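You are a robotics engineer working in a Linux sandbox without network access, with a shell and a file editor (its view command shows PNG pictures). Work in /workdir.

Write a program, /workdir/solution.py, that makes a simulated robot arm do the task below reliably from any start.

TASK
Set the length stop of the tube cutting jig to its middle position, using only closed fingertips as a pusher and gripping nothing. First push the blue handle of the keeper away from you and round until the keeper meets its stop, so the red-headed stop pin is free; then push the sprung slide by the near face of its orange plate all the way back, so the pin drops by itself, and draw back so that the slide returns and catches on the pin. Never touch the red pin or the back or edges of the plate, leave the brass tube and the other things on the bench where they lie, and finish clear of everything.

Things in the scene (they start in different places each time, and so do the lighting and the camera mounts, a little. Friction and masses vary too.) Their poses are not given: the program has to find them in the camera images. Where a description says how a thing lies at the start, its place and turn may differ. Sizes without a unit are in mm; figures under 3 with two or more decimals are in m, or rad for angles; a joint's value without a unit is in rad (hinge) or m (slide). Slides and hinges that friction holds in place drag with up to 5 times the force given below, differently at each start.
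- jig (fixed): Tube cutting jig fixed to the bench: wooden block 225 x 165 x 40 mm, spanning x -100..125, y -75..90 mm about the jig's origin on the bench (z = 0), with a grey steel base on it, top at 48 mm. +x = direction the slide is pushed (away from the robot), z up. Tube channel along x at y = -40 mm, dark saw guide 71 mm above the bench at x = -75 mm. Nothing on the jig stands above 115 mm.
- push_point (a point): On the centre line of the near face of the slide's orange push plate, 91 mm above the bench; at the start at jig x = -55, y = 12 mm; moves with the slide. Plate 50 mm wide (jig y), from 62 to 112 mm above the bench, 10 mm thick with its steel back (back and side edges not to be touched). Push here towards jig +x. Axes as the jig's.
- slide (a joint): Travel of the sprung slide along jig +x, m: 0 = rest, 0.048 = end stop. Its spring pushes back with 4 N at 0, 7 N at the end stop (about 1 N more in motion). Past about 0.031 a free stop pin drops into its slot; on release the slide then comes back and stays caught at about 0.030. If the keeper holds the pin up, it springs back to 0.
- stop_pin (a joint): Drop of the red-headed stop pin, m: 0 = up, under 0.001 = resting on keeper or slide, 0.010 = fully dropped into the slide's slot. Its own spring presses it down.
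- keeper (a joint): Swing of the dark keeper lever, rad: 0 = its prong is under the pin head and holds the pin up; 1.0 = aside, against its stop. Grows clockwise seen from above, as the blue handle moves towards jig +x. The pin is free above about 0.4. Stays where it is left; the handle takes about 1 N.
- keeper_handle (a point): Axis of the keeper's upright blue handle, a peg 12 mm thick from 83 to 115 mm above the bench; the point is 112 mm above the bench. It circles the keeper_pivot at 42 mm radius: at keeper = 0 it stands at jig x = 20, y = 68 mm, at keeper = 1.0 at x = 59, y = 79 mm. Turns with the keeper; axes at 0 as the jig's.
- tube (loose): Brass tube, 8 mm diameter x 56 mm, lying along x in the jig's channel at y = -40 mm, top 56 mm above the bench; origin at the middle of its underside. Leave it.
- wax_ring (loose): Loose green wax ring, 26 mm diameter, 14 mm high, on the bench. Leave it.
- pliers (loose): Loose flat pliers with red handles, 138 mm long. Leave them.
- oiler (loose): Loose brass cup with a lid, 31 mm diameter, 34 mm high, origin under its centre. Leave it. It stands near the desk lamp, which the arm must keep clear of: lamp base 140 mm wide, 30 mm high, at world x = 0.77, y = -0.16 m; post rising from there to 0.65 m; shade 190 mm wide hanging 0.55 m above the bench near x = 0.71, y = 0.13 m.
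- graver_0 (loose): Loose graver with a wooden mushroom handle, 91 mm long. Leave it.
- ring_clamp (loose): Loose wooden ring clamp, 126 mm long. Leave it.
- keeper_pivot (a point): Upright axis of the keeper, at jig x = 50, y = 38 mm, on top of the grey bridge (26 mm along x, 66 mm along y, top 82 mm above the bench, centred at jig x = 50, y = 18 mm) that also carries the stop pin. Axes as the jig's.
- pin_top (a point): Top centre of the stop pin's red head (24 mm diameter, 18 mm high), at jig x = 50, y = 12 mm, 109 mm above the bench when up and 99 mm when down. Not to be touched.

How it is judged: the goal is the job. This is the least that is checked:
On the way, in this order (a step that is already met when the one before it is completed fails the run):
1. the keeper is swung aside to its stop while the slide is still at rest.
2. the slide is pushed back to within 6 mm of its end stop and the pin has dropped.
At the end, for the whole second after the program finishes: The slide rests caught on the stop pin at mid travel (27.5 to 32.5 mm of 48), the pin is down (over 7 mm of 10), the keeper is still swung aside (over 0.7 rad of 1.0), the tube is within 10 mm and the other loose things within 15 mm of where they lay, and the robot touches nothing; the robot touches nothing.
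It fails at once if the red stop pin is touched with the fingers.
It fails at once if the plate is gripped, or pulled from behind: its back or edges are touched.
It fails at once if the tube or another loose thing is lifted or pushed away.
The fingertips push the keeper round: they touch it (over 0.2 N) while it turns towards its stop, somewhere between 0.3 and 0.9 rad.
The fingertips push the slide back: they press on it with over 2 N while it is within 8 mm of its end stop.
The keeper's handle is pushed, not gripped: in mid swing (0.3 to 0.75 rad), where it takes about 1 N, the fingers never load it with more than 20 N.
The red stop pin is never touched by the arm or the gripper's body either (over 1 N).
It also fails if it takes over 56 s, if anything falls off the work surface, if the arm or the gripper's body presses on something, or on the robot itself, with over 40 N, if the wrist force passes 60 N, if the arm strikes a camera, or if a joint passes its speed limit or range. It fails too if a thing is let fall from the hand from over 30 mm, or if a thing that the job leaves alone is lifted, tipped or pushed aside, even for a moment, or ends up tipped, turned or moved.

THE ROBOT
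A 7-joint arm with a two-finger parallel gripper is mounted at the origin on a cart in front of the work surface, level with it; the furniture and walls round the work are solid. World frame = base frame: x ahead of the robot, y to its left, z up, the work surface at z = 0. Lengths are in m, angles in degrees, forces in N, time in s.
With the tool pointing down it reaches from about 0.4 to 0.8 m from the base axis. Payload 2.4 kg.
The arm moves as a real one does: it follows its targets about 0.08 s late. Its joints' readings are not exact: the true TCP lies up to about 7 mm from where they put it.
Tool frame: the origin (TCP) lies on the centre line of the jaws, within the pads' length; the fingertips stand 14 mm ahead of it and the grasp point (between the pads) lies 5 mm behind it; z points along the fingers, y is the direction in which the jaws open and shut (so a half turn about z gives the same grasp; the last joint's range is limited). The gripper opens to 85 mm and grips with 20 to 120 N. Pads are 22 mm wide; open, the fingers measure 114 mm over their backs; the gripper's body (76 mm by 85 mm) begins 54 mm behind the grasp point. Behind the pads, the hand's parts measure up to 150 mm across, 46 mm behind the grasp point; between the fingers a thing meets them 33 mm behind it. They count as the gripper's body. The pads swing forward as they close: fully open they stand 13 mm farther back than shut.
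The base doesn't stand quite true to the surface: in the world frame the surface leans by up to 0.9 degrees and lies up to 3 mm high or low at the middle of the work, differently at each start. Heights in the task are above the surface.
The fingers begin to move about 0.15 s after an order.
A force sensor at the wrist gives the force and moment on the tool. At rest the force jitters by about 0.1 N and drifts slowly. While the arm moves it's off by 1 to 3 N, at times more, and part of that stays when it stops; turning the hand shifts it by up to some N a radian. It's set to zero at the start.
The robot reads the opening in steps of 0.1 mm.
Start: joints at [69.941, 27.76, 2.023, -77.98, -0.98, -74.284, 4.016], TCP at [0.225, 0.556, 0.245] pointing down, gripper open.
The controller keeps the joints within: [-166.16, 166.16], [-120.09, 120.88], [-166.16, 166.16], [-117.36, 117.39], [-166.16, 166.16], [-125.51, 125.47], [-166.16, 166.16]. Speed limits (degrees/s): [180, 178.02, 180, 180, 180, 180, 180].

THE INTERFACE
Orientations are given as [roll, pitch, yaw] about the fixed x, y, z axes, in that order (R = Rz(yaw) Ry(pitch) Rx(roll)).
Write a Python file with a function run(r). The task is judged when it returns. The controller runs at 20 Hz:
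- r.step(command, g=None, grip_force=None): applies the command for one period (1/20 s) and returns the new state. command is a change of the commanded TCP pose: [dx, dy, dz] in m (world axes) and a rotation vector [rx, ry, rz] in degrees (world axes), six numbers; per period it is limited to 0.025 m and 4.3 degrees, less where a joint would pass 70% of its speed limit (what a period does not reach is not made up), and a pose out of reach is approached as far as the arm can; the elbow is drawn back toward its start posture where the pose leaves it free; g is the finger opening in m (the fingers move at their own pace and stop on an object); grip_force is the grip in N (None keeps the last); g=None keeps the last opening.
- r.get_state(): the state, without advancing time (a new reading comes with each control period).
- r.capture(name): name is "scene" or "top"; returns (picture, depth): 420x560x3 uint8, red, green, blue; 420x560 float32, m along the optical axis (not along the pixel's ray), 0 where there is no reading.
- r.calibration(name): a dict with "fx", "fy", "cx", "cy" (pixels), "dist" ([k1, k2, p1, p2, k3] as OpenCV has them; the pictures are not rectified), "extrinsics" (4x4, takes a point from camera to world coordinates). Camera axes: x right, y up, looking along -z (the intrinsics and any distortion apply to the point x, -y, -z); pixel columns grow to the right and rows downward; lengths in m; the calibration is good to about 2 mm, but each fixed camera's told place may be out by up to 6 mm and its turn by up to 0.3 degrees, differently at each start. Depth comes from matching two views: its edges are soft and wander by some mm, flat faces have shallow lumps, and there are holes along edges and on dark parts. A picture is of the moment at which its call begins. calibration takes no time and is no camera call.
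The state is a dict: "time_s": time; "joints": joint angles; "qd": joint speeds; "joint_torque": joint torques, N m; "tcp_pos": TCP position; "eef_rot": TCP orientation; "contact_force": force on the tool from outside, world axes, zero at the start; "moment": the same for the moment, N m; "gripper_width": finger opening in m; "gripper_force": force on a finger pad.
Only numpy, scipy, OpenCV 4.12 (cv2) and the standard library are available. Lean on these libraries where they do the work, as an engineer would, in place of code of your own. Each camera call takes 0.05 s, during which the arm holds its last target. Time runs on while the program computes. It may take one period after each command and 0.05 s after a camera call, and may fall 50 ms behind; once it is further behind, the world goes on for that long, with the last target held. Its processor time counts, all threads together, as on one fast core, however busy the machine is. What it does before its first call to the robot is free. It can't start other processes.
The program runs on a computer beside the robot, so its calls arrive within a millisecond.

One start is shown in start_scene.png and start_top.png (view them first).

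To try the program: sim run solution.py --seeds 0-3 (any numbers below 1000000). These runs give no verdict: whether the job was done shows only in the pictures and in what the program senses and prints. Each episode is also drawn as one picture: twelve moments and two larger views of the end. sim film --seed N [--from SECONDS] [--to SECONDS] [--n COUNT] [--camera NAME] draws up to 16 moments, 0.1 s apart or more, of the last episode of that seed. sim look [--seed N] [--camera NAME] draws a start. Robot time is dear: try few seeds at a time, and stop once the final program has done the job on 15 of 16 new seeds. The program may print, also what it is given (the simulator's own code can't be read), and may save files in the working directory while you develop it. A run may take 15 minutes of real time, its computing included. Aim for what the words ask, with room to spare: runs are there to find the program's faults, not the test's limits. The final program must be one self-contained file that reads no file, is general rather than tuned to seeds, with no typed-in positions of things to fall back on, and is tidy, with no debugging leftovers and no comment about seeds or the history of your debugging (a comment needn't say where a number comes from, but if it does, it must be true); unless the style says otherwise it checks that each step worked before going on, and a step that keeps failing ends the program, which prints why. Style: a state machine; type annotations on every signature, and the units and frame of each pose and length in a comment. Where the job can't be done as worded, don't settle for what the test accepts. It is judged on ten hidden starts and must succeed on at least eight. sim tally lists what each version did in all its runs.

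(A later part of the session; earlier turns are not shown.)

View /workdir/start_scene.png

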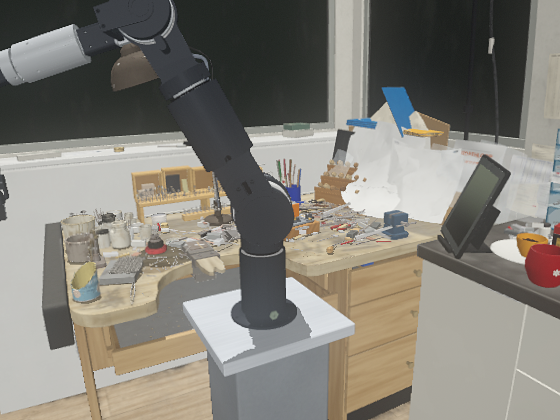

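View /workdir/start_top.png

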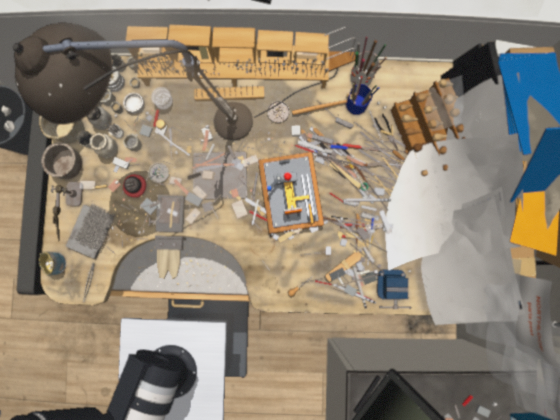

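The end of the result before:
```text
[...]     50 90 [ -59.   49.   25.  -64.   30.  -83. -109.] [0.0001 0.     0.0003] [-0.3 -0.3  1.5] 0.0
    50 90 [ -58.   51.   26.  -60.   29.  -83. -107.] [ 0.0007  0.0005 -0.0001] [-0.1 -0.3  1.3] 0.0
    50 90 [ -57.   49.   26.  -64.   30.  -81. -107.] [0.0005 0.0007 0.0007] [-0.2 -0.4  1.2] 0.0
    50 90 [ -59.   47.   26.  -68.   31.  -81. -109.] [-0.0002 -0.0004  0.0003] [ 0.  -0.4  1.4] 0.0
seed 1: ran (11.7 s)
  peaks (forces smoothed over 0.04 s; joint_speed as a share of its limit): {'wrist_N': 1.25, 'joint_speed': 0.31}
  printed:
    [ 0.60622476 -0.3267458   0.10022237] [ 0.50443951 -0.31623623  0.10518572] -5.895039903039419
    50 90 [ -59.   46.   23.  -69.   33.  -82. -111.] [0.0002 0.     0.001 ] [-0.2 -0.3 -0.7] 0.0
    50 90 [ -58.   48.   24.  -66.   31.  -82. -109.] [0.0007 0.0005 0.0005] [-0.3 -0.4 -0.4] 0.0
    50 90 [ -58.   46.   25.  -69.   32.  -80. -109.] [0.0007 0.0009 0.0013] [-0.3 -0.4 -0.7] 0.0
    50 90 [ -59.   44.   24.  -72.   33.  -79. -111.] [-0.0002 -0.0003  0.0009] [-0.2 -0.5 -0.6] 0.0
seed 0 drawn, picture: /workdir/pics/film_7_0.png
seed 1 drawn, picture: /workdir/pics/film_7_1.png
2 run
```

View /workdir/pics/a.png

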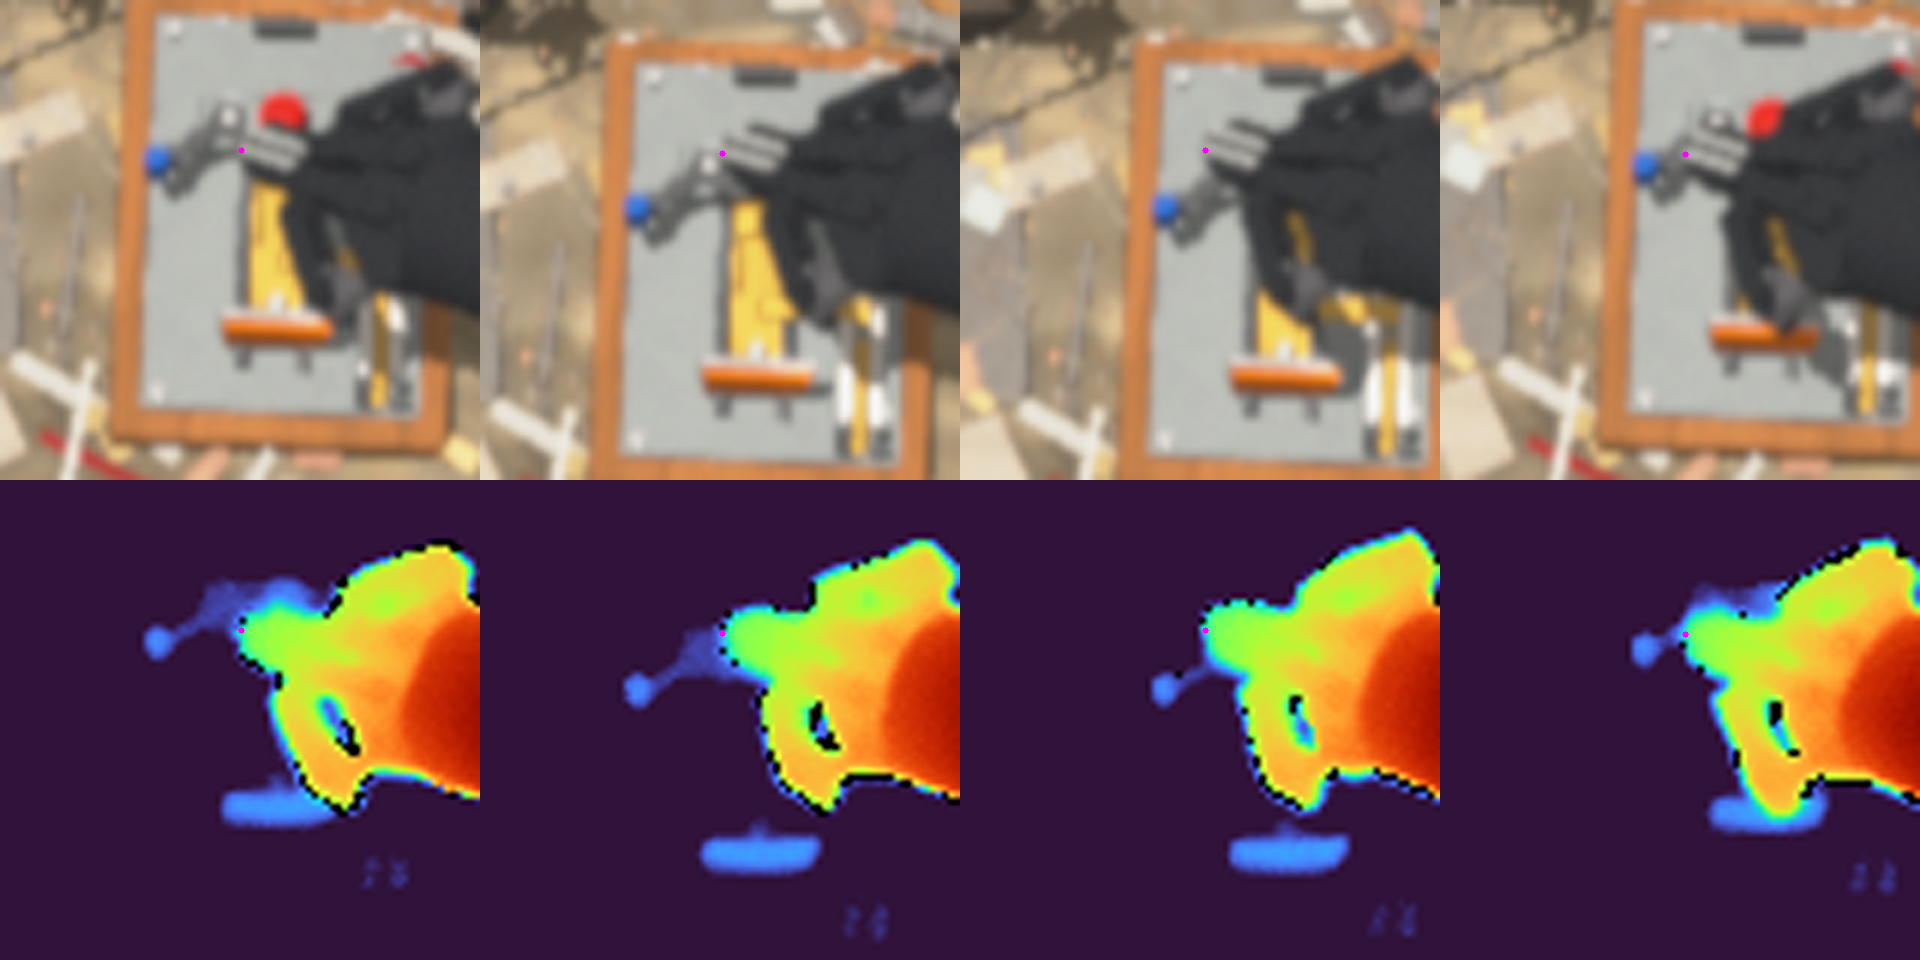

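```bash
cd /workdir; cat > v4.py <<'E'
import pickle,glob,numpy as np,cv2,os
from scipy.spatial.transform import Rotation as Ro
rows=[]
for f in sorted(glob.glob('data/e*.pkl'),key=os.path.getmtime):
  d=pickle.load(open(f,'rb'))
  c=d['cal'];T=c['extrinsics'];K=np.array([[c['fx'],0,c['cx']],[0,c['fy'],c['cy']],[0,0,1]])
  v,u=np.mgrid[:420,:560]
  n=cv2.undistortPoints(np.stack([u,v],-1).reshape(-1,1,2).astype(float),K,c['dist']).reshape(420,560,2)
  def proj(p):
    q=(p-T[:3,3])@T[:3,:3]*[1,-1,-1]
    return cv2.projectPoints(q.reshape(-1,1,3),np.zeros(3),np.zeros(3),K,c['dist'])[0].reshape(-1,2)
  t=[]
  for a,sp,s,(im,dp) in (d['shots'] if len(d['shots'])==4 else d['shots'][3:5]*2):
    R=Ro.from_euler('xyz',s['eef_rot'],degrees=True)
    P=np.stack([n[...,0]*dp,-n[...,1]*dp,-dp],-1)@T[:3,:3].T+T[:3,3]
    Q=(P-s['tcp_pos'])@R.as_matrix()
    m=(abs(Q[...,1])<.006)&(abs(Q[...,2]+.008)<.01)&(abs(Q[...,0]-.011)<.025)
    x0=np.median(Q[m][:,0]);print(x0,m.sum())
    Z,Y=np.mgrid[.04:-.08:-.0005,-.06:.06:.0005]
    uv=proj(R.apply(np.stack([0*Y+x0,Y,Z],-1).reshape(-1,3))+s['tcp_pos']).reshape(*Y.shape,2).astype(np.float32)
    A=cv2.remap(im,uv,None,cv2.INTER_CUBIC).clip(0,255).astype(np.uint8)[...,::-1].copy()
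    X=cv2.remap(np.where(dp>0,Q[...,0],-1).astype(np.float32),uv,None,cv2.INTER_NEAREST)
    B=cv2.applyColorMap(np.clip((X-x0+.03)/.05*255,0,255).astype(np.uint8),cv2.COLORMAP_TURBO);B[X==-1]=255
    for x in (A,B): cv2.line(x,(100,52),(140,52),(255,0,255));cv2.line(x,(120,30),(120,60),(255,0,255))
    t+=[A,B]
  rows.append(np.hstack(t))
cv2.imwrite('pics/a.png',np.vstack(rows))
E
python3 v4.py
```

View /workdir/pics/a.png

```text
0.015514008538648833 13
0.014907270848097454 22
0.015514008538648833 13
0.014907270848097454 22
0.006563956329636359 12
0.006923721884643411 14
0.00738817415687024 15
0.006340516631503627 10
0.007519791145865491 22
0.007842928861579803 22
0.008537255793946156 27
0.007900636703618335 22
```

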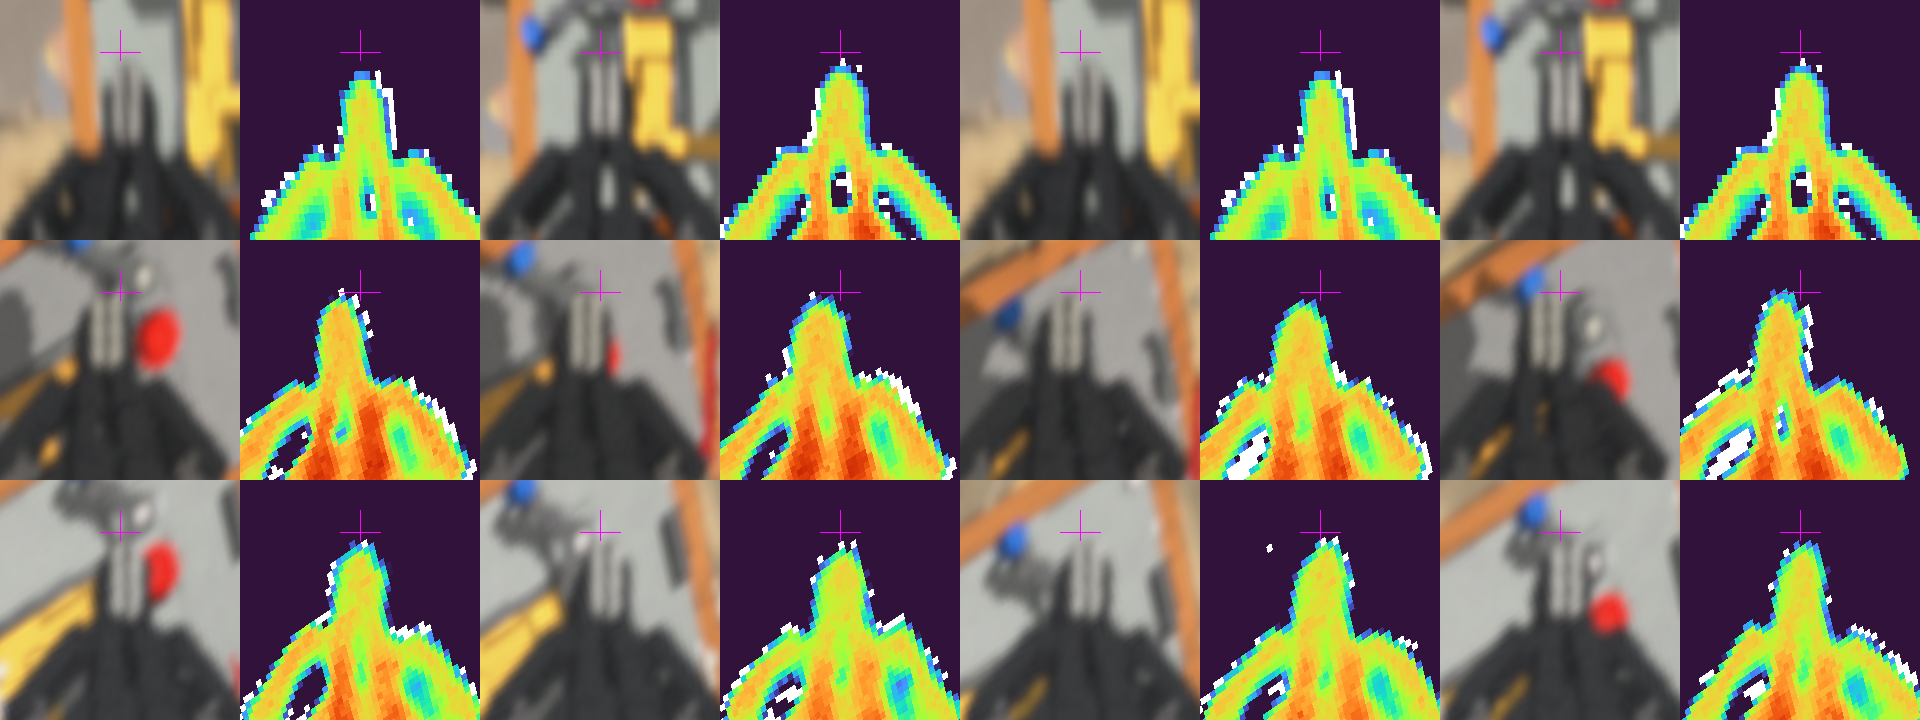

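```bash
cd /workdir; cat > solution.py <<'E'
"""Set the length stop of the tube cutting jig to its middle position.

The top camera finds the jig and then sights the closed fingertips above it, which
cancels most of the camera's and the arm's position errors. The fingertips push the
keeper and then the slide until the wrist feels the stop; the camera checks each push.

Lengths are in m, angles in rad, forces in N and times in s. Frames:
  world  the robot's base frame, as the arm's joint readings give it
  seen   the world frame as the top camera gives it, some mm off the above
  jig    origin on the bench, +x along the slide's travel, z up
  tool   origin at the TCP, z along the fingers, y along the jaws' travel
"""
from __future__ import annotations

import itertools
from dataclasses import dataclass
from enum import Enum, auto
from typing import Any, Callable

import cv2
import numpy as np
from scipy.spatial.transform import Rotation

Array = np.ndarray
HsvRange = tuple[tuple[int, int, int], tuple[int, int, int]]

# The jig (m, jig frame, unless noted).
PIN_CENTRE = np.array([0.050, 0.012, 0.100])      # middle of the red head, pin up
PLATE_CENTRE = np.array([-0.052, 0.012, 0.090])   # middle of the orange plate, slide at rest
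PUSH_POINT = np.array([-0.055, 0.012, 0.091])     # on the plate's near face, slide at rest
KEEPER_PIVOT = np.array([0.050, 0.038, 0.100])    # on the pivot's axis, half way up the handle
HANDLE_ORBIT = 0.0424                             # from the pivot's axis to the handle's
HANDLE_RADIUS = 0.006
HANDLE_BEARING = np.radians(135.0)                # rad, of the handle from the pivot, keeper at 0
BASE_TOP = 0.048
BARE_BASE = ((-0.075, -0.005, 0.045, 0.068),      # x and y ranges of bare steel base
             (0.072, 0.098, -0.010, 0.055))
KEEPER_STOP = 1.0                                 # rad
KEEPER_ASIDE = 0.9                                # rad, least swing seen that counts as the stop
SLIDE_STOP = 0.048
SLIDE_CAUGHT = 0.030
SLIDE_TOLERANCE = 0.005                           # on the travel as the camera sees it

# Finding its coloured parts (OpenCV HSV; a hue range may wrap round through 0).
RED: HsvRange = ((172, 110, 50), (5, 255, 255))
BLUE: HsvRange = ((100, 80, 40), (122, 255, 255))
ORANGE: HsvRange = ((7, 110, 50), (16, 255, 255))
PART_HEIGHTS = (0.075, 0.135)                     # m, seen z of the parts' tops
FIT_TOLERANCE = 0.005                             # m, from a part to where the jig should have it
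FRAMES = 6                                        # camera frames averaged in one view

# The closed hand (m, tool frame).
PUSHER = np.array([0.011, 0.0, 0.014])            # middle of the fingertips' leading edge
PAD_ROOT = np.array([0.011, 0.0, -0.0235])        # where the light pads end in the black fingers
PAD_THICKNESS = 0.0075
SIGHT_GRID = 0.0005                               # cell size of the picture of the pads
SIGHT_RANGE = 0.030                               # how far the pads are searched for
MIN_MATCH = 0.75                                  # least correlation with the pads' pattern

# Moving.
PERIOD = 0.05                                     # s
TRANSIT_RADIUS = 0.48                             # m from the base axis, inside the lamp's shade
TRANSIT_HEIGHT = 0.23                             # m, world z of the pusher
PARK_TURN = np.radians(32.0)                      # rad left of the jig, out of the camera's way
HOVER_HEIGHT = 0.165                              # m, jig z of the pusher when passing over the jig
STANDOFF = 0.014                                  # m, gap to a part before and after its push
SIGHT_TILT = np.radians(50.0)                     # rad from the vertical; shows the pads to the camera
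KEEPER_TILT = np.radians(12.0)                    # rad; tips lead, wrist leans away from the lamp
SLIDE_TILT = np.radians(5.0)                      # rad; tips lead, off the plate's top edge
FREE_SPEED = 0.30                                 # m/s, mean
NEAR_SPEED = 0.06                                 # m/s, mean, down to and up from the jig
TURN_SPEED = np.radians(45.0)                     # rad/s, mean
PUSH_SPEED = 0.022                                # m/s
CREEP_SPEED = 0.006                               # m/s, over the last stretch before a stop
CREEP_RANGE = 0.007                               # m, before the expected stop
OVERTRAVEL = 0.012                                # m, past the expected stop
BUMP_FORCE = 10.0                                 # N, on a move that should touch nothing
BLOCKED_FORCE = 15.0                              # N, more than either part takes to move
STOP_RISE = 5.0                                   # N over the moving force that marks a stop

MAX_TRIES = 3                                     # for each step
LATEST_PUSH = 40.0                                # s; a push begun later would not end in time


class StepFailed(Exception):
    """A step did not have the effect it should."""


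@dataclass(frozen=True)
class Pose:
    """A pose of the hand."""
    point: Array        # m, world: where PUSHER is
    turn: Rotation      # tool to world

    def tcp(self) -> Array:
        """The TCP's position (m, world)."""
        return self.point - self.turn.apply(PUSHER)


@dataclass(frozen=True)
class Jig:
    """Where the jig stands."""
    origin: Array       # m, seen
    yaw: float          # rad, of jig +x about seen z

    def to_seen(self, point: Array) -> Array:
        """Jig frame to seen frame (m)."""
        return Rotation.from_euler("z", self.yaw).apply(point) + self.origin

    def to_jig(self, point: Array) -> Array:
        """Seen frame to jig frame (m)."""
        return Rotation.from_euler("z", -self.yaw).apply(point - self.origin)


@dataclass(frozen=True)
class View:
    """An averaged picture from the top camera."""
    rgb: Array          # rows x columns x 3, uint8
    points: Array       # rows x columns x 3, m, seen; NaN without a depth reading


def heading(angle: float) -> Array:
    """The level unit vector at this angle (rad) from +x."""
    return np.array([np.cos(angle), np.sin(angle), 0.0])


def hand_turn(yaw: float, tilt: float) -> Rotation:
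    """Fingers down, leading edge facing yaw (rad, world), tips swung forward by tilt (rad)."""
    return Rotation.from_euler("xyz", [np.pi, -tilt, yaw])


def handle_centre(swing: float) -> Array:
    """The middle of the keeper's handle (m, jig) at this swing (rad)."""
    return KEEPER_PIVOT + HANDLE_ORBIT * heading(HANDLE_BEARING - swing)


class Camera:
    """The top camera."""

    def __init__(self, robot: Any) -> None:
        self.robot = robot
        cal = robot.calibration("top")
        self.matrix = np.array([[cal["fx"], 0, cal["cx"]], [0, cal["fy"], cal["cy"]], [0, 0, 1.0]])
        self.distortion = np.asarray(cal["dist"], float)
        extrinsics = np.asarray(cal["extrinsics"], float)
        self.position = extrinsics[:3, 3]                   # m, seen
        self.axes = extrinsics[:3, :3] * [1, -1, -1]        # OpenCV's camera axes to seen
        rows, columns = np.indices(robot.capture("top")[1].shape)
        self.pixel_rays = self.rays(np.dstack([columns, rows])).reshape(*rows.shape, 3)

    def rays(self, pixels: Array) -> Array:
        """Directions (seen) through (column, row) pixels, per unit of depth."""
        flat = cv2.undistortPoints(pixels.reshape(-1, 1, 2).astype(float),
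                                   self.matrix, self.distortion).reshape(-1, 2)
        return np.column_stack([flat, np.ones(len(flat))]) @ self.axes.T

    def project(self, points: Array) -> Array:
        """The (column, row) pixels of points (m, seen)."""
        local = (points.reshape(-1, 3) - self.position) @ self.axes
        return cv2.projectPoints(local, np.zeros(3), np.zeros(3),
                                 self.matrix, self.distortion)[0].reshape(-1, 2)

    def at_height(self, pixel: Array, height: float) -> Array:
        """The point (m, seen) on a pixel's ray at this height (m, seen)."""
        ray = self.rays(pixel)[0]
        return self.position + ray * (height - self.position[2]) / ray[2]

    def view(self) -> View:
        """Average several frames; nothing may move meanwhile."""
        pictures, depths = map(np.array, zip(*(self.robot.capture("top") for _ in range(FRAMES))))
        readings = (depths > 0).sum(axis=0)
        depth = np.where(readings > 0, depths.sum(axis=0) / np.maximum(readings, 1), np.nan)
        return View(pictures.mean(axis=0).round().astype(np.uint8),
                    self.position + self.pixel_rays * depth[..., None])


def raised_patches(view: View, colour: HsvRange) -> list[Array]:
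    """Centre pixels of the small patches of this colour that stand as high as the jig's parts."""
    hsv = cv2.cvtColor(view.rgb, cv2.COLOR_RGB2HSV)
    low, high = colour
    mask = ((hsv[..., 0].astype(int) - low[0]) % 180 <= (high[0] - low[0]) % 180) \
        & (hsv[..., 1] >= low[1]) & (hsv[..., 2] >= low[2])
    count, labels, stats, centres = cv2.connectedComponentsWithStats(mask.astype(np.uint8))
    patches = []
    for label in range(1, count):
        left, top, width, height, area = stats[label]
        if not 5 <= area <= 250:
            continue
        box = np.s_[top:top + height, left:left + width]
        heights = view.points[box][labels[box] == label, 2]
        heights = heights[np.isfinite(heights)]
        if len(heights) and PART_HEIGHTS[0] < np.percentile(heights, 75) < PART_HEIGHTS[1]:
            patches.append(centres[label])
    return patches


def fit_jig(camera: Camera, pixels: tuple[Array, ...], bench: float) -> tuple[float, Jig]:
    """Fit the jig to the pixels of pin, handle and plate, with the bench at this height (m, seen).

    Returns the largest misfit (m) and the jig.
    """
    model = np.array([PIN_CENTRE, handle_centre(0.0), PLATE_CENTRE])
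    seen = np.array([camera.at_height(p, bench + m[2]) for p, m in zip(pixels, model)])
    a, b = model - model.mean(axis=0), seen - seen.mean(axis=0)
    yaw = float(np.arctan2(np.cross(a, b)[:, 2].sum(), (a * b)[:, :2].sum()))
    jig = Jig(seen.mean(axis=0) - Rotation.from_euler("z", yaw).apply(model.mean(axis=0)), yaw)
    return float(np.linalg.norm(jig.to_seen(model) - seen, axis=1).max()), jig


def find_jig(camera: Camera) -> Jig:
    """Find the jig, at rest, as the red, blue and orange patches that fit its layout."""
    view = camera.view()
    triples = list(itertools.product(*(raised_patches(view, c) for c in (RED, BLUE, ORANGE))))
    if not triples:
        raise StepFailed("the jig's pin, handle and plate are not all in view")
    pixels = min(triples, key=lambda triple: fit_jig(camera, triple, 0.0)[0])
    rough = fit_jig(camera, pixels, 0.0)[1]
    x, y, z = rough.to_jig(view.points.reshape(-1, 3)).T
    bare = np.any([(x0 < x) & (x < x1) & (y0 < y) & (y < y1) for x0, x1, y0, y1 in BARE_BASE], axis=0)
    bare &= np.abs(z - BASE_TOP) < 0.025
    if bare.sum() < 50:
        raise StepFailed("there is no steel base under the patches taken for the jig")
    misfit, jig = fit_jig(camera, pixels, float(np.median(z[bare])) - BASE_TOP)
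    if misfit > FIT_TOLERANCE:
        raise StepFailed(f"the best match to the jig is {misfit * 1000:.0f} mm off")
    return jig


def read_jig(camera: Camera, jig: Jig) -> tuple[float, float]:
    """The keeper's swing (rad) and the slide's travel (m) as the camera sees them."""
    view = camera.view()

    def parts(colour: HsvRange, rest: Array) -> list[Array]:
        """Patches of this colour at the height of rest (m, jig), relative to it (m, jig axes)."""
        return [jig.to_jig(camera.at_height(pixel, jig.origin[2] + rest[2])) - rest
                for pixel in raised_patches(view, colour)]

    swings = [HANDLE_BEARING - np.arctan2(p[1], p[0]) for p in parts(BLUE, KEEPER_PIVOT)
              if abs(np.linalg.norm(p) - HANDLE_ORBIT) < FIT_TOLERANCE and p[1] > 0]
    travels = [p[0] for p in parts(ORANGE, PLATE_CENTRE)
               if abs(p[1]) < FIT_TOLERANCE and -FIT_TOLERANCE < p[0] < SLIDE_STOP + FIT_TOLERANCE]
    if len(swings) != 1 or len(travels) != 1:
        raise StepFailed("the keeper's handle and the plate cannot be made out")
    return float(swings[0]), float(travels[0])


def pad_pattern(y: Array, z: Array) -> Array:
    """Brightness of the pads' sides, with the camera's blur, on a grid about PAD_ROOT (m, tool)."""
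    pads = (np.abs(y) > 0.001) & (np.abs(y) < PAD_THICKNESS) & (z > 0)
    return cv2.GaussianBlur(pads.astype(np.float32), (0, 0), 0.002 / SIGHT_GRID)


def sight_pads(camera: Camera, hand: Pose) -> Array:
    """Where the camera sees the pads, less where the arm says they are (m, seen minus world)."""
    view = camera.view()
    root = hand.tcp() + hand.turn.apply(PAD_ROOT)                       # m, world
    axes = hand.turn.as_matrix()

    def grid(half_y: float, half_z: float) -> tuple[Array, Array]:
        """y and z (m, tool axes) of a grid centred on PAD_ROOT."""
        ny, nz = round(half_y / SIGHT_GRID), round(half_z / SIGHT_GRID)
        return tuple(np.meshgrid(np.arange(-ny, ny + 1) * SIGHT_GRID,
                                 np.arange(-nz, nz + 1) * SIGHT_GRID))

    # Redraw the picture on the plane of the pads' sides, blanking what lies below the hand.
    half_y, half_z = 0.012, 0.018
    y, z = grid(half_y + SIGHT_RANGE, half_z + SIGHT_RANGE)
    plane = root + y[..., None] * axes[:, 1] + z[..., None] * axes[:, 2]
    pixels = camera.project(plane).reshape(*y.shape, 2).astype(np.float32)
    relief = ((view.points - root) @ axes[:, 0]).astype(np.float32)     # m above that plane
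    grey = cv2.cvtColor(view.rgb, cv2.COLOR_RGB2GRAY).astype(np.float32)
    grey[relief < -SIGHT_RANGE] = 0.0
    scores = cv2.matchTemplate(cv2.remap(grey, pixels, None, cv2.INTER_CUBIC),
                               pad_pattern(*grid(half_y, half_z)), cv2.TM_CCOEFF_NORMED)
    _, score, _, (column, row) = cv2.minMaxLoc(scores)
    if score < MIN_MATCH:
        raise StepFailed(f"the pads are not recognised (match {score:.2f})")

    # The match gives the ray to the pads' root; their depth gives the place along it.
    dy, dz = np.array([column, row]) * SIGHT_GRID - SIGHT_RANGE
    on_pads = (np.abs(y - dy) < 0.005) & (z - dz > 0.002) & (z - dz < 0.022)
    heights = cv2.remap(relief, pixels, None, cv2.INTER_NEAREST)[on_pads]
    if np.isfinite(heights).mean() < 0.5:
        raise StepFailed("the pads give no depth reading")
    ray = root + dy * axes[:, 1] + dz * axes[:, 2] - camera.position
    return camera.position + ray * (1 + np.nanmedian(heights) / (ray @ axes[:, 0])) - root


class Arm:
    """Moves the hand, always closed."""

    def __init__(self, robot: Any) -> None:
        self.robot = robot
        self.state = robot.get_state()
        self.target = self.pose()

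    def pose(self) -> Pose:
        """The hand's measured pose."""
        turn = Rotation.from_euler("xyz", self.state["eef_rot"], degrees=True)
        return Pose(self.state["tcp_pos"] + turn.apply(PUSHER), turn)

    def force(self) -> Array:
        """The force on the hand (N, world)."""
        return np.asarray(self.state["contact_force"], float)

    def step(self, target: Pose) -> None:
        """Command a pose, near the last one, for one period."""
        rotation = (target.turn * self.target.turn.inv()).as_rotvec(degrees=True)
        self.state = self.robot.step(np.r_[target.tcp() - self.target.tcp(), rotation], g=0.0)
        self.target = target

    def hold(self, duration: float) -> None:
        """Keep the last target for this long (s)."""
        for _ in range(round(duration / PERIOD)):
            self.step(self.target)

    def move(self, goal: Pose, speed: float = FREE_SPEED, guarded: bool = True) -> None:
        """Move straight to a pose at a mean speed (m/s); a guarded move fails on a bump."""
        start, rest = self.target, self.force()
        rotation = (goal.turn * start.turn.inv()).as_rotvec()
        duration = max(np.linalg.norm(goal.point - start.point) / speed,
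                       np.linalg.norm(rotation) / TURN_SPEED, 0.3)
        for share in np.linspace(0, 1, int(duration / PERIOD) + 2)[1:]:
            eased = share * share * (3 - 2 * share)
            self.step(Pose(start.point + eased * (goal.point - start.point),
                           Rotation.from_rotvec(eased * rotation) * start.turn))
            if guarded and np.linalg.norm(self.force() - rest) > BUMP_FORCE:
                raise StepFailed("the hand bumped into something")

    def arrive(self, goal: Pose, speed: float = FREE_SPEED) -> None:
        """Move to a pose in free space, come to rest and check that the hand is there."""
        for _ in range(2):
            self.move(goal, speed)
            self.hold(0.25)
            reached = self.pose()
            if np.linalg.norm(reached.point - goal.point) < 0.002:
                return
            self.target = reached
        raise StepFailed("the arm cannot reach the pose it needs")

    def rise(self, height: float) -> None:
        """Lift the pusher straight up to at least this height (m, world)."""
        lift = height - self.target.point[2]
        if lift > 0.001:
            self.move(Pose(self.target.point + [0, 0, lift], self.target.turn),
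                      2 * NEAR_SPEED, guarded=False)

    def push(self, path: Callable[[float], Pose], start: float, stop: float) -> float | None:
        """Push along a path, given as poses by distance (m), from start to a stop near stop.

        Returns the distance (m) at which the force rose, or None if it never did. The
        creep is judged against the force just before it, which takes out the part's
        own resistance and the sensor's drift.
        """
        rest = self.force()
        distance, limit, moving = start, BLOCKED_FORCE, []
        while distance < stop + OVERTRAVEL:
            creeping = distance > stop - CREEP_RANGE
            if creeping:
                limit = min(BLOCKED_FORCE, float(np.median(moving[-6:])) + STOP_RISE)
            distance += PERIOD * (CREEP_SPEED if creeping else PUSH_SPEED)
            self.step(path(distance))
            load = float(np.linalg.norm((self.force() - rest)[:2]))
            if load > limit:
                return distance
            if not creeping:
                moving.append(load)
        return None


class State(Enum):
    FIND_JIG = auto()
    SIGHT_FINGERS = auto()
    SWING_KEEPER = auto()
    CHECK_KEEPER = auto()
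    PUSH_SLIDE = auto()
    CHECK_SLIDE = auto()
    DONE = auto()


class Job:
    """The state machine. Each state's method returns the next state or raises StepFailed."""

    def __init__(self, robot: Any) -> None:
        self.camera = Camera(robot)
        self.arm = Arm(robot)
        self.jig: Jig | None = None
        self.offset = np.zeros(3)       # m, seen minus world, at the jig
        self.swing = 0.0                # rad, the keeper as last seen
        self.travel = 0.0               # m, the slide as last seen
        self.stop_felt = False          # whether the last push ended on the part's stop

    def pose_at(self, point: Array, yaw: float, tilt: float) -> Pose:
        """The pusher at a point (m, jig), facing yaw (rad, jig), with a tilt (rad)."""
        return Pose(self.jig.to_seen(point) - self.offset, hand_turn(self.jig.yaw + yaw, tilt))

    def hover_z(self) -> float:
        """The height (m, world) at which the pusher passes over the jig."""
        return float(self.jig.origin[2] - self.offset[2] + HOVER_HEIGHT)

    def jig_bearing(self) -> float:
        """The direction (rad, world) from the robot's base to the jig."""
        return float(np.arctan2(self.jig.origin[1], self.jig.origin[0]))

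    def park_pose(self) -> Pose:
        """A pose clear of everything, from which the arm does not hide the jig."""
        bearing = self.jig_bearing() + PARK_TURN
        return Pose(TRANSIT_RADIUS * heading(bearing) + [0, 0, TRANSIT_HEIGHT], hand_turn(bearing, 0.0))

    def keeper_path(self, distance: float) -> Pose:
        """The pusher square behind the handle when that has gone this far (m) round its arc."""
        swing = distance / HANDLE_ORBIT
        tangent = HANDLE_BEARING - swing - np.pi / 2
        return self.pose_at(handle_centre(swing) - HANDLE_RADIUS * heading(tangent), tangent, KEEPER_TILT)

    def slide_path(self, distance: float) -> Pose:
        """The pusher on the plate when the slide has travelled this far (m)."""
        return self.pose_at(PUSH_POINT + [distance, 0, 0], 0.0, SLIDE_TILT)

    def stroke(self, path: Callable[[float], Pose], start: float, stop: float, release: float) -> None:
        """Come down behind a part at start, push it to its stop, draw back past release and rise.

        All three are distances (m) along the path.
        """
        if self.arm.state["time_s"] > LATEST_PUSH:
            raise StepFailed("no time is left for a push")
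        behind = path(start - STANDOFF)
        self.stop_felt = False
        try:
            self.arm.move(Pose(np.r_[behind.point[:2], self.hover_z()], behind.turn))
            self.arm.arrive(behind, NEAR_SPEED)
            end = self.arm.push(path, start - STANDOFF, stop)
            self.stop_felt = end is not None and end > stop - CREEP_RANGE
            self.arm.hold(0.3)
            back = min(release, stop if end is None else end) - STANDOFF
            self.arm.move(path(back), PUSH_SPEED, guarded=False)
        finally:
            self.arm.rise(self.hover_z())

    def inspect(self) -> None:
        """Park the hand and read the keeper and the slide."""
        self.arm.arrive(self.park_pose())
        self.swing, self.travel = read_jig(self.camera, self.jig)
        print(f"seen: keeper {self.swing:.2f} rad, slide {self.travel * 1000:.1f} mm")

    def locate_jig(self) -> State:
        self.jig = find_jig(self.camera)
        self.arm.move(self.park_pose())
        return State.SIGHT_FINGERS

    def sight_fingers(self) -> State:
        """Show the pads to the camera above the jig, tilted sideways to keep the elbow free."""
        yaw = self.jig_bearing() + np.pi / 2 - self.jig.yaw
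        offsets = []
        for x in (0.0, 0.025):          # m, jig
            self.arm.arrive(self.pose_at(np.array([x, 0.04, HOVER_HEIGHT + 0.015]), yaw, SIGHT_TILT))
            offsets.append(sight_pads(self.camera, self.arm.pose()))
        if np.linalg.norm(offsets[0] - offsets[1]) > FIT_TOLERANCE:
            raise StepFailed("two sightings of the pads disagree")
        if self.arm.state["gripper_width"] > 0.002:
            raise StepFailed("the fingers have not closed")
        self.offset = np.mean(offsets, axis=0)
        return State.SWING_KEEPER

    def swing_keeper(self) -> State:
        stop = KEEPER_STOP * HANDLE_ORBIT
        self.stroke(self.keeper_path, min(self.swing * HANDLE_ORBIT, stop), stop, stop)
        return State.CHECK_KEEPER

    def check_keeper(self) -> State:
        self.inspect()
        if self.stop_felt and self.swing > KEEPER_ASIDE:
            return State.PUSH_SLIDE
        print("the keeper has not met its stop")
        return State.SWING_KEEPER

    def push_slide(self) -> State:
        self.stroke(self.slide_path, self.travel, SLIDE_STOP, SLIDE_CAUGHT)
        return State.CHECK_SLIDE

    def check_slide(self) -> State:
        """Only the dropped pin can hold the sprung slide at mid travel."""
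        self.inspect()
        if self.swing < KEEPER_ASIDE:
            print("the keeper has come off its stop")
            return State.SWING_KEEPER
        if self.stop_felt and abs(self.travel - SLIDE_CAUGHT) < SLIDE_TOLERANCE:
            return State.DONE
        print("the slide has not met its end stop and caught on the pin")
        return State.PUSH_SLIDE

    def run(self) -> None:
        """Run the states until the job is done or one of them has used up its tries."""
        steps = {State.FIND_JIG: self.locate_jig, State.SIGHT_FINGERS: self.sight_fingers,
                 State.SWING_KEEPER: self.swing_keeper, State.CHECK_KEEPER: self.check_keeper,
                 State.PUSH_SLIDE: self.push_slide, State.CHECK_SLIDE: self.check_slide}
        tries = dict.fromkeys(steps, 0)
        state = State.FIND_JIG
        while state is not State.DONE:
            tries[state] += 1
            if tries[state] > MAX_TRIES:
                print(f"giving up: {state.name} did not work in {MAX_TRIES} tries")
                return
            try:
                state = steps[state]()
            except StepFailed as failure:
                print(f"{state.name} failed: {failure}")
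        print(f"done at {self.arm.state['time_s']:.1f} s: the slide is caught on the pin")


def run(r: Any) -> None:
    """Entry point; r is the robot."""
    Job(r).run()
E
cat > off.py <<'E'
import pickle,glob,os,numpy as np,time,cv2
import solution as S
from scipy.spatial.transform import Rotation as Ro
class F:
    def __init__(s,cal,fr): s.c=cal;s.f=fr;s.i=0
    def calibration(s,n): return s.c
    def capture(s,n): s.i+=1; return s.f[s.i%len(s.f)]
fj=S.fit_jig
for f in sorted(glob.glob('data/c*.pkl')):
    d=pickle.load(open(f,'rb'));c=S.Camera(F(d['top_cal'],d['top']))
    t=time.time();j=S.find_jig(c);print(j,time.time()-t,S.read_jig(c,j),[len(S.raised_patches(c.view(),k)) for k in (S.RED,S.BLUE,S.ORANGE)])
    for k,m in ((S.RED,S.PIN_CENTRE),(S.BLUE,S.handle_centre(0)),(S.ORANGE,S.PLATE_CENTRE)):
        print('   ',min((j.to_jig(c.at_height(p,j.origin[2]+m[2]))-m for p in S.raised_patches(c.view(),k)),key=np.linalg.norm).round(4)*1000)
mm=cv2.minMaxLoc
def m2(x): r=mm(x);print('  score',round(r[1],3),end=' ');return r
cv2.minMaxLoc=m2
for f in sorted(glob.glob('data/e*.pkl'),key=os.path.getmtime):
    d=pickle.load(open(f,'rb'));print(f)
    for a,sp,s,fr in (d['shots'] if len(d['shots'])==4 else d['shots'][3:5]):
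        c=S.Camera(F(d['cal'],[fr]));R=Ro.from_euler('xyz',s['eef_rot'],degrees=True)
        print((S.sight_pads(c,S.Pose(s['tcp_pos']+R.apply(S.PUSHER),R))*1000).round(1))
E
python3 off.py
```

```text
Jig(origin=array([ 5.56809435e-01, -3.36029764e-01,  1.88106681e-04]), yaw=-0.09577041532257662) 0.031499624252319336 (0.0005982296929150088, 0.00015836525565265241) [2, 1, 5]
    [-1.1  1.1  0. ]
    [ 0.9 -0.9  0. ]
    [ 0.2 -0.2  0. ]
Jig(origin=array([ 0.52927978, -0.26171604,  0.00651088]), yaw=-0.09570698808011067) 0.025218486785888672 (0.0863718953199859, -0.0005129879921585909) [2, 1, 6]
    [-2.1  0.2  0. ]
    [2.7 1.8 0. ]
    [-0.5 -1.6  0. ]
Jig(origin=array([ 0.57933871, -0.34785538,  0.00325434]), yaw=-0.06144507197233086) 0.026079177856445312 (0.06978865324139427, -0.0005281495005894851) [2, 1, 25]
    [-2.6  1.  -0. ]
    [ 3.1  1.  -0. ]
    [-0.5 -2.  -0. ]
Jig(origin=array([ 4.94576864e-01, -2.68921895e-01, -4.53400091e-04]), yaw=-0.7575568545479551) 0.030017614364624023 (0.020393086650534187, 5.5250348917811054e-05) [1, 5, 23]
    [-0.6 -0.2  0. ]
    [0.5 0.7 0. ]
    [ 0.1 -0.5  0. ]
data/e421453.pkl
  score 0.915 [-1.8 -3.   7.5]
  score 0.962 [-0.1 -2.4  5. ]
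data/e502962.pkl
  score 1.0 [  53.6    1.1 -136.6]
  score 1.0 [  61.9    0.4 -147.3]
  score 1.0 [  66.6    5.4 -150. ]
  score 0.96 [-8.   1.1 -0.1]
data/e503534.pkl
  score 0.949 [-0.4 -6.  -0.1]
  score 0.936 [ 0.2 -5.9  0.1]
  score 0.94 [ 0.6 -5.7  0.8]
  score 0.959 [ 0.1 -5.8  0.4]
```

```bash
cd /workdir; python3 - <<'E'
s=open('solution.py').read()
def rep(a,b):
    global s
    assert s.count(a)==1,a
    s=s.replace(a,b)
rep("[-0.052, 0.012, 0.090]","[-0.051, 0.012, 0.090]")
a=s.index("    model = np.array([PIN_CENTRE");b=s.index("def find_jig")
s=s[:a]+'''    pin, handle, plate = (camera.at_height(pixel, bench + part[2])
                          for pixel, part in zip(pixels, (PIN_CENTRE, KEEPER_PIVOT, PLATE_CENTRE)))
    yaw = float(np.arctan2(pin[1] - plate[1], pin[0] - plate[0]))
    jig = Jig((pin + plate - Rotation.from_euler("z", yaw).apply(PIN_CENTRE + PLATE_CENTRE)) / 2, yaw)
    swing = np.clip(swing_at(jig.to_jig(handle)), -0.1, KEEPER_STOP)
    misfits = jig.to_jig(np.array([pin, handle])) - [PIN_CENTRE, handle_centre(swing)]
    return float(np.linalg.norm(misfits, axis=1).max()), jig


'''+s[b:]
rep('''    Returns the largest misfit (m) and the jig.''','''    Pin and plate fix the pose; the handle must then lie on its arc. Returns the largest
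    misfit (m) and the jig.''')
rep('''class Camera:''','''def swing_at(handle: Array) -> float:
    """The keeper's swing (rad) with its handle at this point (m, jig)."""
    x, y, _ = handle - KEEPER_PIVOT
    return float(HANDLE_BEARING - np.arctan2(y, x))


class Camera:''')
a=s.index("    def parts(colour");b=s.index("    if len(swings) != 1")
s=s[:a]+'''    def parts(colour: HsvRange, height: float) -> list[Array]:
        """Patches of this colour (m, jig), taken to lie at this height (m, jig)."""
        return [jig.to_jig(camera.at_height(pixel, jig.origin[2] + height))
                for pixel in raised_patches(view, colour)]

    swings = [swing_at(p) for p in parts(BLUE, KEEPER_PIVOT[2])
              if np.linalg.norm(p - handle_centre(swing_at(p))) < FIT_TOLERANCE]
    shifts = [p - PLATE_CENTRE for p in parts(ORANGE, PLATE_CENTRE[2])]
    travels = [x for x, y, _ in shifts
               if abs(y) < FIT_TOLERANCE and -FIT_TOLERANCE < x < SLIDE_STOP + FIT_TOLERANCE]
'''+s[b:]
rep('''    _, score, _, (column, row) = cv2.minMaxLoc(scores)
''','''    relief = cv2.remap(relief, pixels, None, cv2.INTER_NEAREST)
    on_hand = np.abs(relief[(np.abs(y) < SIGHT_RANGE + SIGHT_GRID / 2)
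                            & (np.abs(z) < SIGHT_RANGE + SIGHT_GRID / 2)]) < SIGHT_RANGE
    _, score, _, (column, row) = cv2.minMaxLoc(scores * on_hand.reshape(scores.shape))
''')
rep("heights = cv2.remap(relief, pixels, None, cv2.INTER_NEAREST)[on_pads]","heights = relief[on_pads]")
rep('''        self.arm.move(self.park_pose())
        return State.SIGHT''','''        self.swing, self.travel = read_jig(self.camera, self.jig)
        self.arm.move(self.park_pose())
        return State.SIGHT''')
open('solution.py','w').write(s)
E
python3 off.py
cat > dev.py <<'E'
import numpy as np,pickle,time,sys,types,cv2
S=types.ModuleType('S');sys.modules['S']=S
exec(compile(open('/workdir/solution.py').read(),'solution.py','exec'),S.__dict__)
def run(r):
    log=[];views=[]
    st=S.Arm.step
    def step(s,t): st(s,t);log.append((s.state,t.point,s.pose().point))
    S.Arm.step=step
    sp=S.sight_pads
    def sp2(c,h): o=sp(c,h);print('offset',(o*1000).round(1));return o
    S.sight_pads=sp2
    mm=cv2.minMaxLoc
    def m2(x): q=mm(x);print('score',round(q[1],2),end=' ');return q
    cv2.minMaxLoc=m2
    vw=S.Camera.view
    def v2(s): v=vw(s);views.append(v);return v
    S.Camera.view=v2
    rj=S.read_jig
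    def rj2(c,j):
        o=rj(c,j);v=views[-1]
        q=j.to_jig(v.points.reshape(-1,3));m=np.hypot(q[:,0]-.05,q[:,1]-.012)<.007
        print('read',np.round(o,4),'pin top',round(float(np.median(q[m,2]))*1000,1));return o
    S.read_jig=rj2
    pu=S.Arm.push
    def pu2(s,p,a,b):
        i=len(log);f0=s.force();e=pu(s,p,a,b)
        L=[np.linalg.norm((x[0]['contact_force']-f0)[:2]) for x in log[i:]]
        print(f"push t={log[i][0]['time_s']:.1f}-{s.state['time_s']:.1f} end-stop {None if e is None else round((e-b)*1000,1)} mm; loads",' '.join(f'{x:.0f}' for x in L[::2]),f'{L[-1]:.0f}');return e
    S.Arm.push=pu2
    j=S.Job(r);j.run()
    S.Arm.step,S.sight_pads,cv2.minMaxLoc,S.Camera.view,S.read_jig,S.Arm.push=st,sp,mm,vw,rj,pu
    if j.jig: print('jig',j.jig.origin.round(3),round(np.degrees(j.jig.yaw)))
    J=np.array([x[0]['joints'] for x in log]);print('joints',J.min(0).round(),J.max(0).round())
    pickle.dump(dict(log=log,views=[(v.rgb,v.points.astype('f4')) for v in views],jig=(j.jig.origin,j.jig.yaw),off=j.offset),open(f'/workdir/data/r{int(time.time()*1000)%10000000}.pkl','wb'))
E
```

```text
Jig(origin=array([ 5.56065013e-01, -3.35500753e-01,  1.38441030e-04]), yaw=-0.081970615149893) 0.030897140502929688 (0.01783001292538744, 0.00011683341614211057) [2, 1, 5]
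    [-0.1  0.   0. ]
    [ 2.6 -1.7  0. ]
    [0.1 0.  0. ]
Jig(origin=array([ 0.52761608, -0.26244321,  0.00644603]), yaw=-0.07324949613064824) 0.027759552001953125 (0.15237525186585055, 0.00034831240440156425) [2, 1, 6]
    [-0.3  0.   0. ]
    [5.9 2.1 0. ]
    [0.3 0.5 0. ]
Jig(origin=array([ 0.57760382, -0.34821159,  0.00341188]), yaw=-0.03166834066840131) 0.025226831436157227 (0.13785931477424818, 0.0004930707443367641) [2, 1, 25]
    [-0.6  0.  -0. ]
    [ 6.8  0.7 -0. ]
    [ 0.5  0.  -0. ]
Jig(origin=array([ 4.93802523e-01, -2.68693474e-01, -4.46033216e-04]), yaw=-0.7551773264269152) 0.029407501220703125 (0.040646310040510336, -0.00019712074552236114) [1, 5, 23]
    [ 0.2 -0.   0. ]
    [1.4 1.  0. ]
    [-0.2 -0.   0. ]
data/e421453.pkl
  score 0.915 [-1.8 -3.   7.5]
  score 0.962 [-0.1 -2.4  5. ]
data/e502962.pkl
  score 0.957 [-8.1  1.   0.1]
  score 0.964 [-8.2  0.7  0.5]
  score 0.959 [-7.8  0.5  0.5]
  score 0.96 [-8.   1.1 -0.1]
data/e503534.pkl
  score 0.949 [-0.4 -6.  -0.1]
  score 0.936 [ 0.2 -5.9  0.1]
  score 0.94 [ 0.6 -5.7  0.8]
  score 0.959 [ 0.1 -5.8  0.4]
```

```bash
cd /workdir; sim run dev.py --seeds 2-3
```

```text
seed 2: ran (28.1 s)
  peaks (forces smoothed over 0.04 s; joint_speed as a share of its limit): {'wrist_N': 21.92, 'joint_speed': 0.68}
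  printed:
    read [0.1526 0.0002] pin top 104.4
    score 0.95 offset [ 0.6 -3.4  5.4]
    score 0.97 offset [ 0.9 -4.2  4.6]
    push t=8.6-11.9 end-stop 2.8 mm; loads 0 0 0 1 1 0 1 3 3 4 3 4 4 4 4 4 4 4 4 4 4 3 5 5 5 5 5 5 4 4 4 4 4 7 9 9
    read [1.0709e+00 1.0000e-04] pin top 103.8
    seen: keeper 1.07 rad, slide 0.1 mm
    push t=17.6-22.1 end-stop 5.1 mm; loads 0 0 0 0 0 0 0 3 6 6 6 6 6 6 6 6 7 7 7 7 7 7 7 7 7 7 7 7 7 7 7 7 7 7 7 7 8 8 8 7 8 8 9 10 12 13
    read [1.0709 0.0302] pin top 94.6
    seen: keeper 1.07 rad, slide 30.2 mm
    done at 26.5 s: the slide is caught on the pin
    jig [ 0.528 -0.262  0.006] -4
    joints [ -49.   11.  -23. -105.   -1.  -82. -123.] [ 70.  39.  10. -78.  47. -41.   6.]
seed 3: ran (27.9 s)
  peaks (forces smoothed over 0.04 s; joint_speed as a share of its limit): {'wrist_N': 22.02, 'joint_speed': 0.68}
  printed:
    read [ 0.0403 -0.0001] pin top 104.1
    score 0.95 offset [-3.9 -9.5  0.3]
    score 0.95 offset [-3.4 -9.9  1. ]
    push t=9.0-12.5 end-stop 1.8 mm; loads 0 1 0 0 0 1 0 2 2 2 2 2 3 2 3 3 2 2 3 2 2 2 2 2 2 2 2 2 2 2 2 2 2 4 6 7 7
    read [ 1.0095e+00 -2.0000e-04] pin top 105.0
    seen: keeper 1.01 rad, slide -0.2 mm
    push t=18.2-22.4 end-stop 4.1 mm; loads 0 1 0 0 0 1 0 4 6 6 6 6 6 6 6 6 6 7 7 7 7 8 7 7 7 7 7 7 7 7 7 7 7 7 8 8 7 8 8 8 9 11 13 13
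    read [1.0145 0.0299] pin top 95.3
    seen: keeper 1.01 rad, slide 29.9 mm
    done at 26.3 s: the slide is caught on the pin
    jig [ 0.494 -0.269 -0.   ] -43
    joints [ -53.   11.  -24. -109.   -2.  -82. -123.] [ 70.  40.  10. -78.  48. -42.  42.]
seed 2 drawn, picture: /workdir/pics/film_9_2.png
seed 3 drawn, picture: /workdir/pics/film_9_3.png
2 run
```

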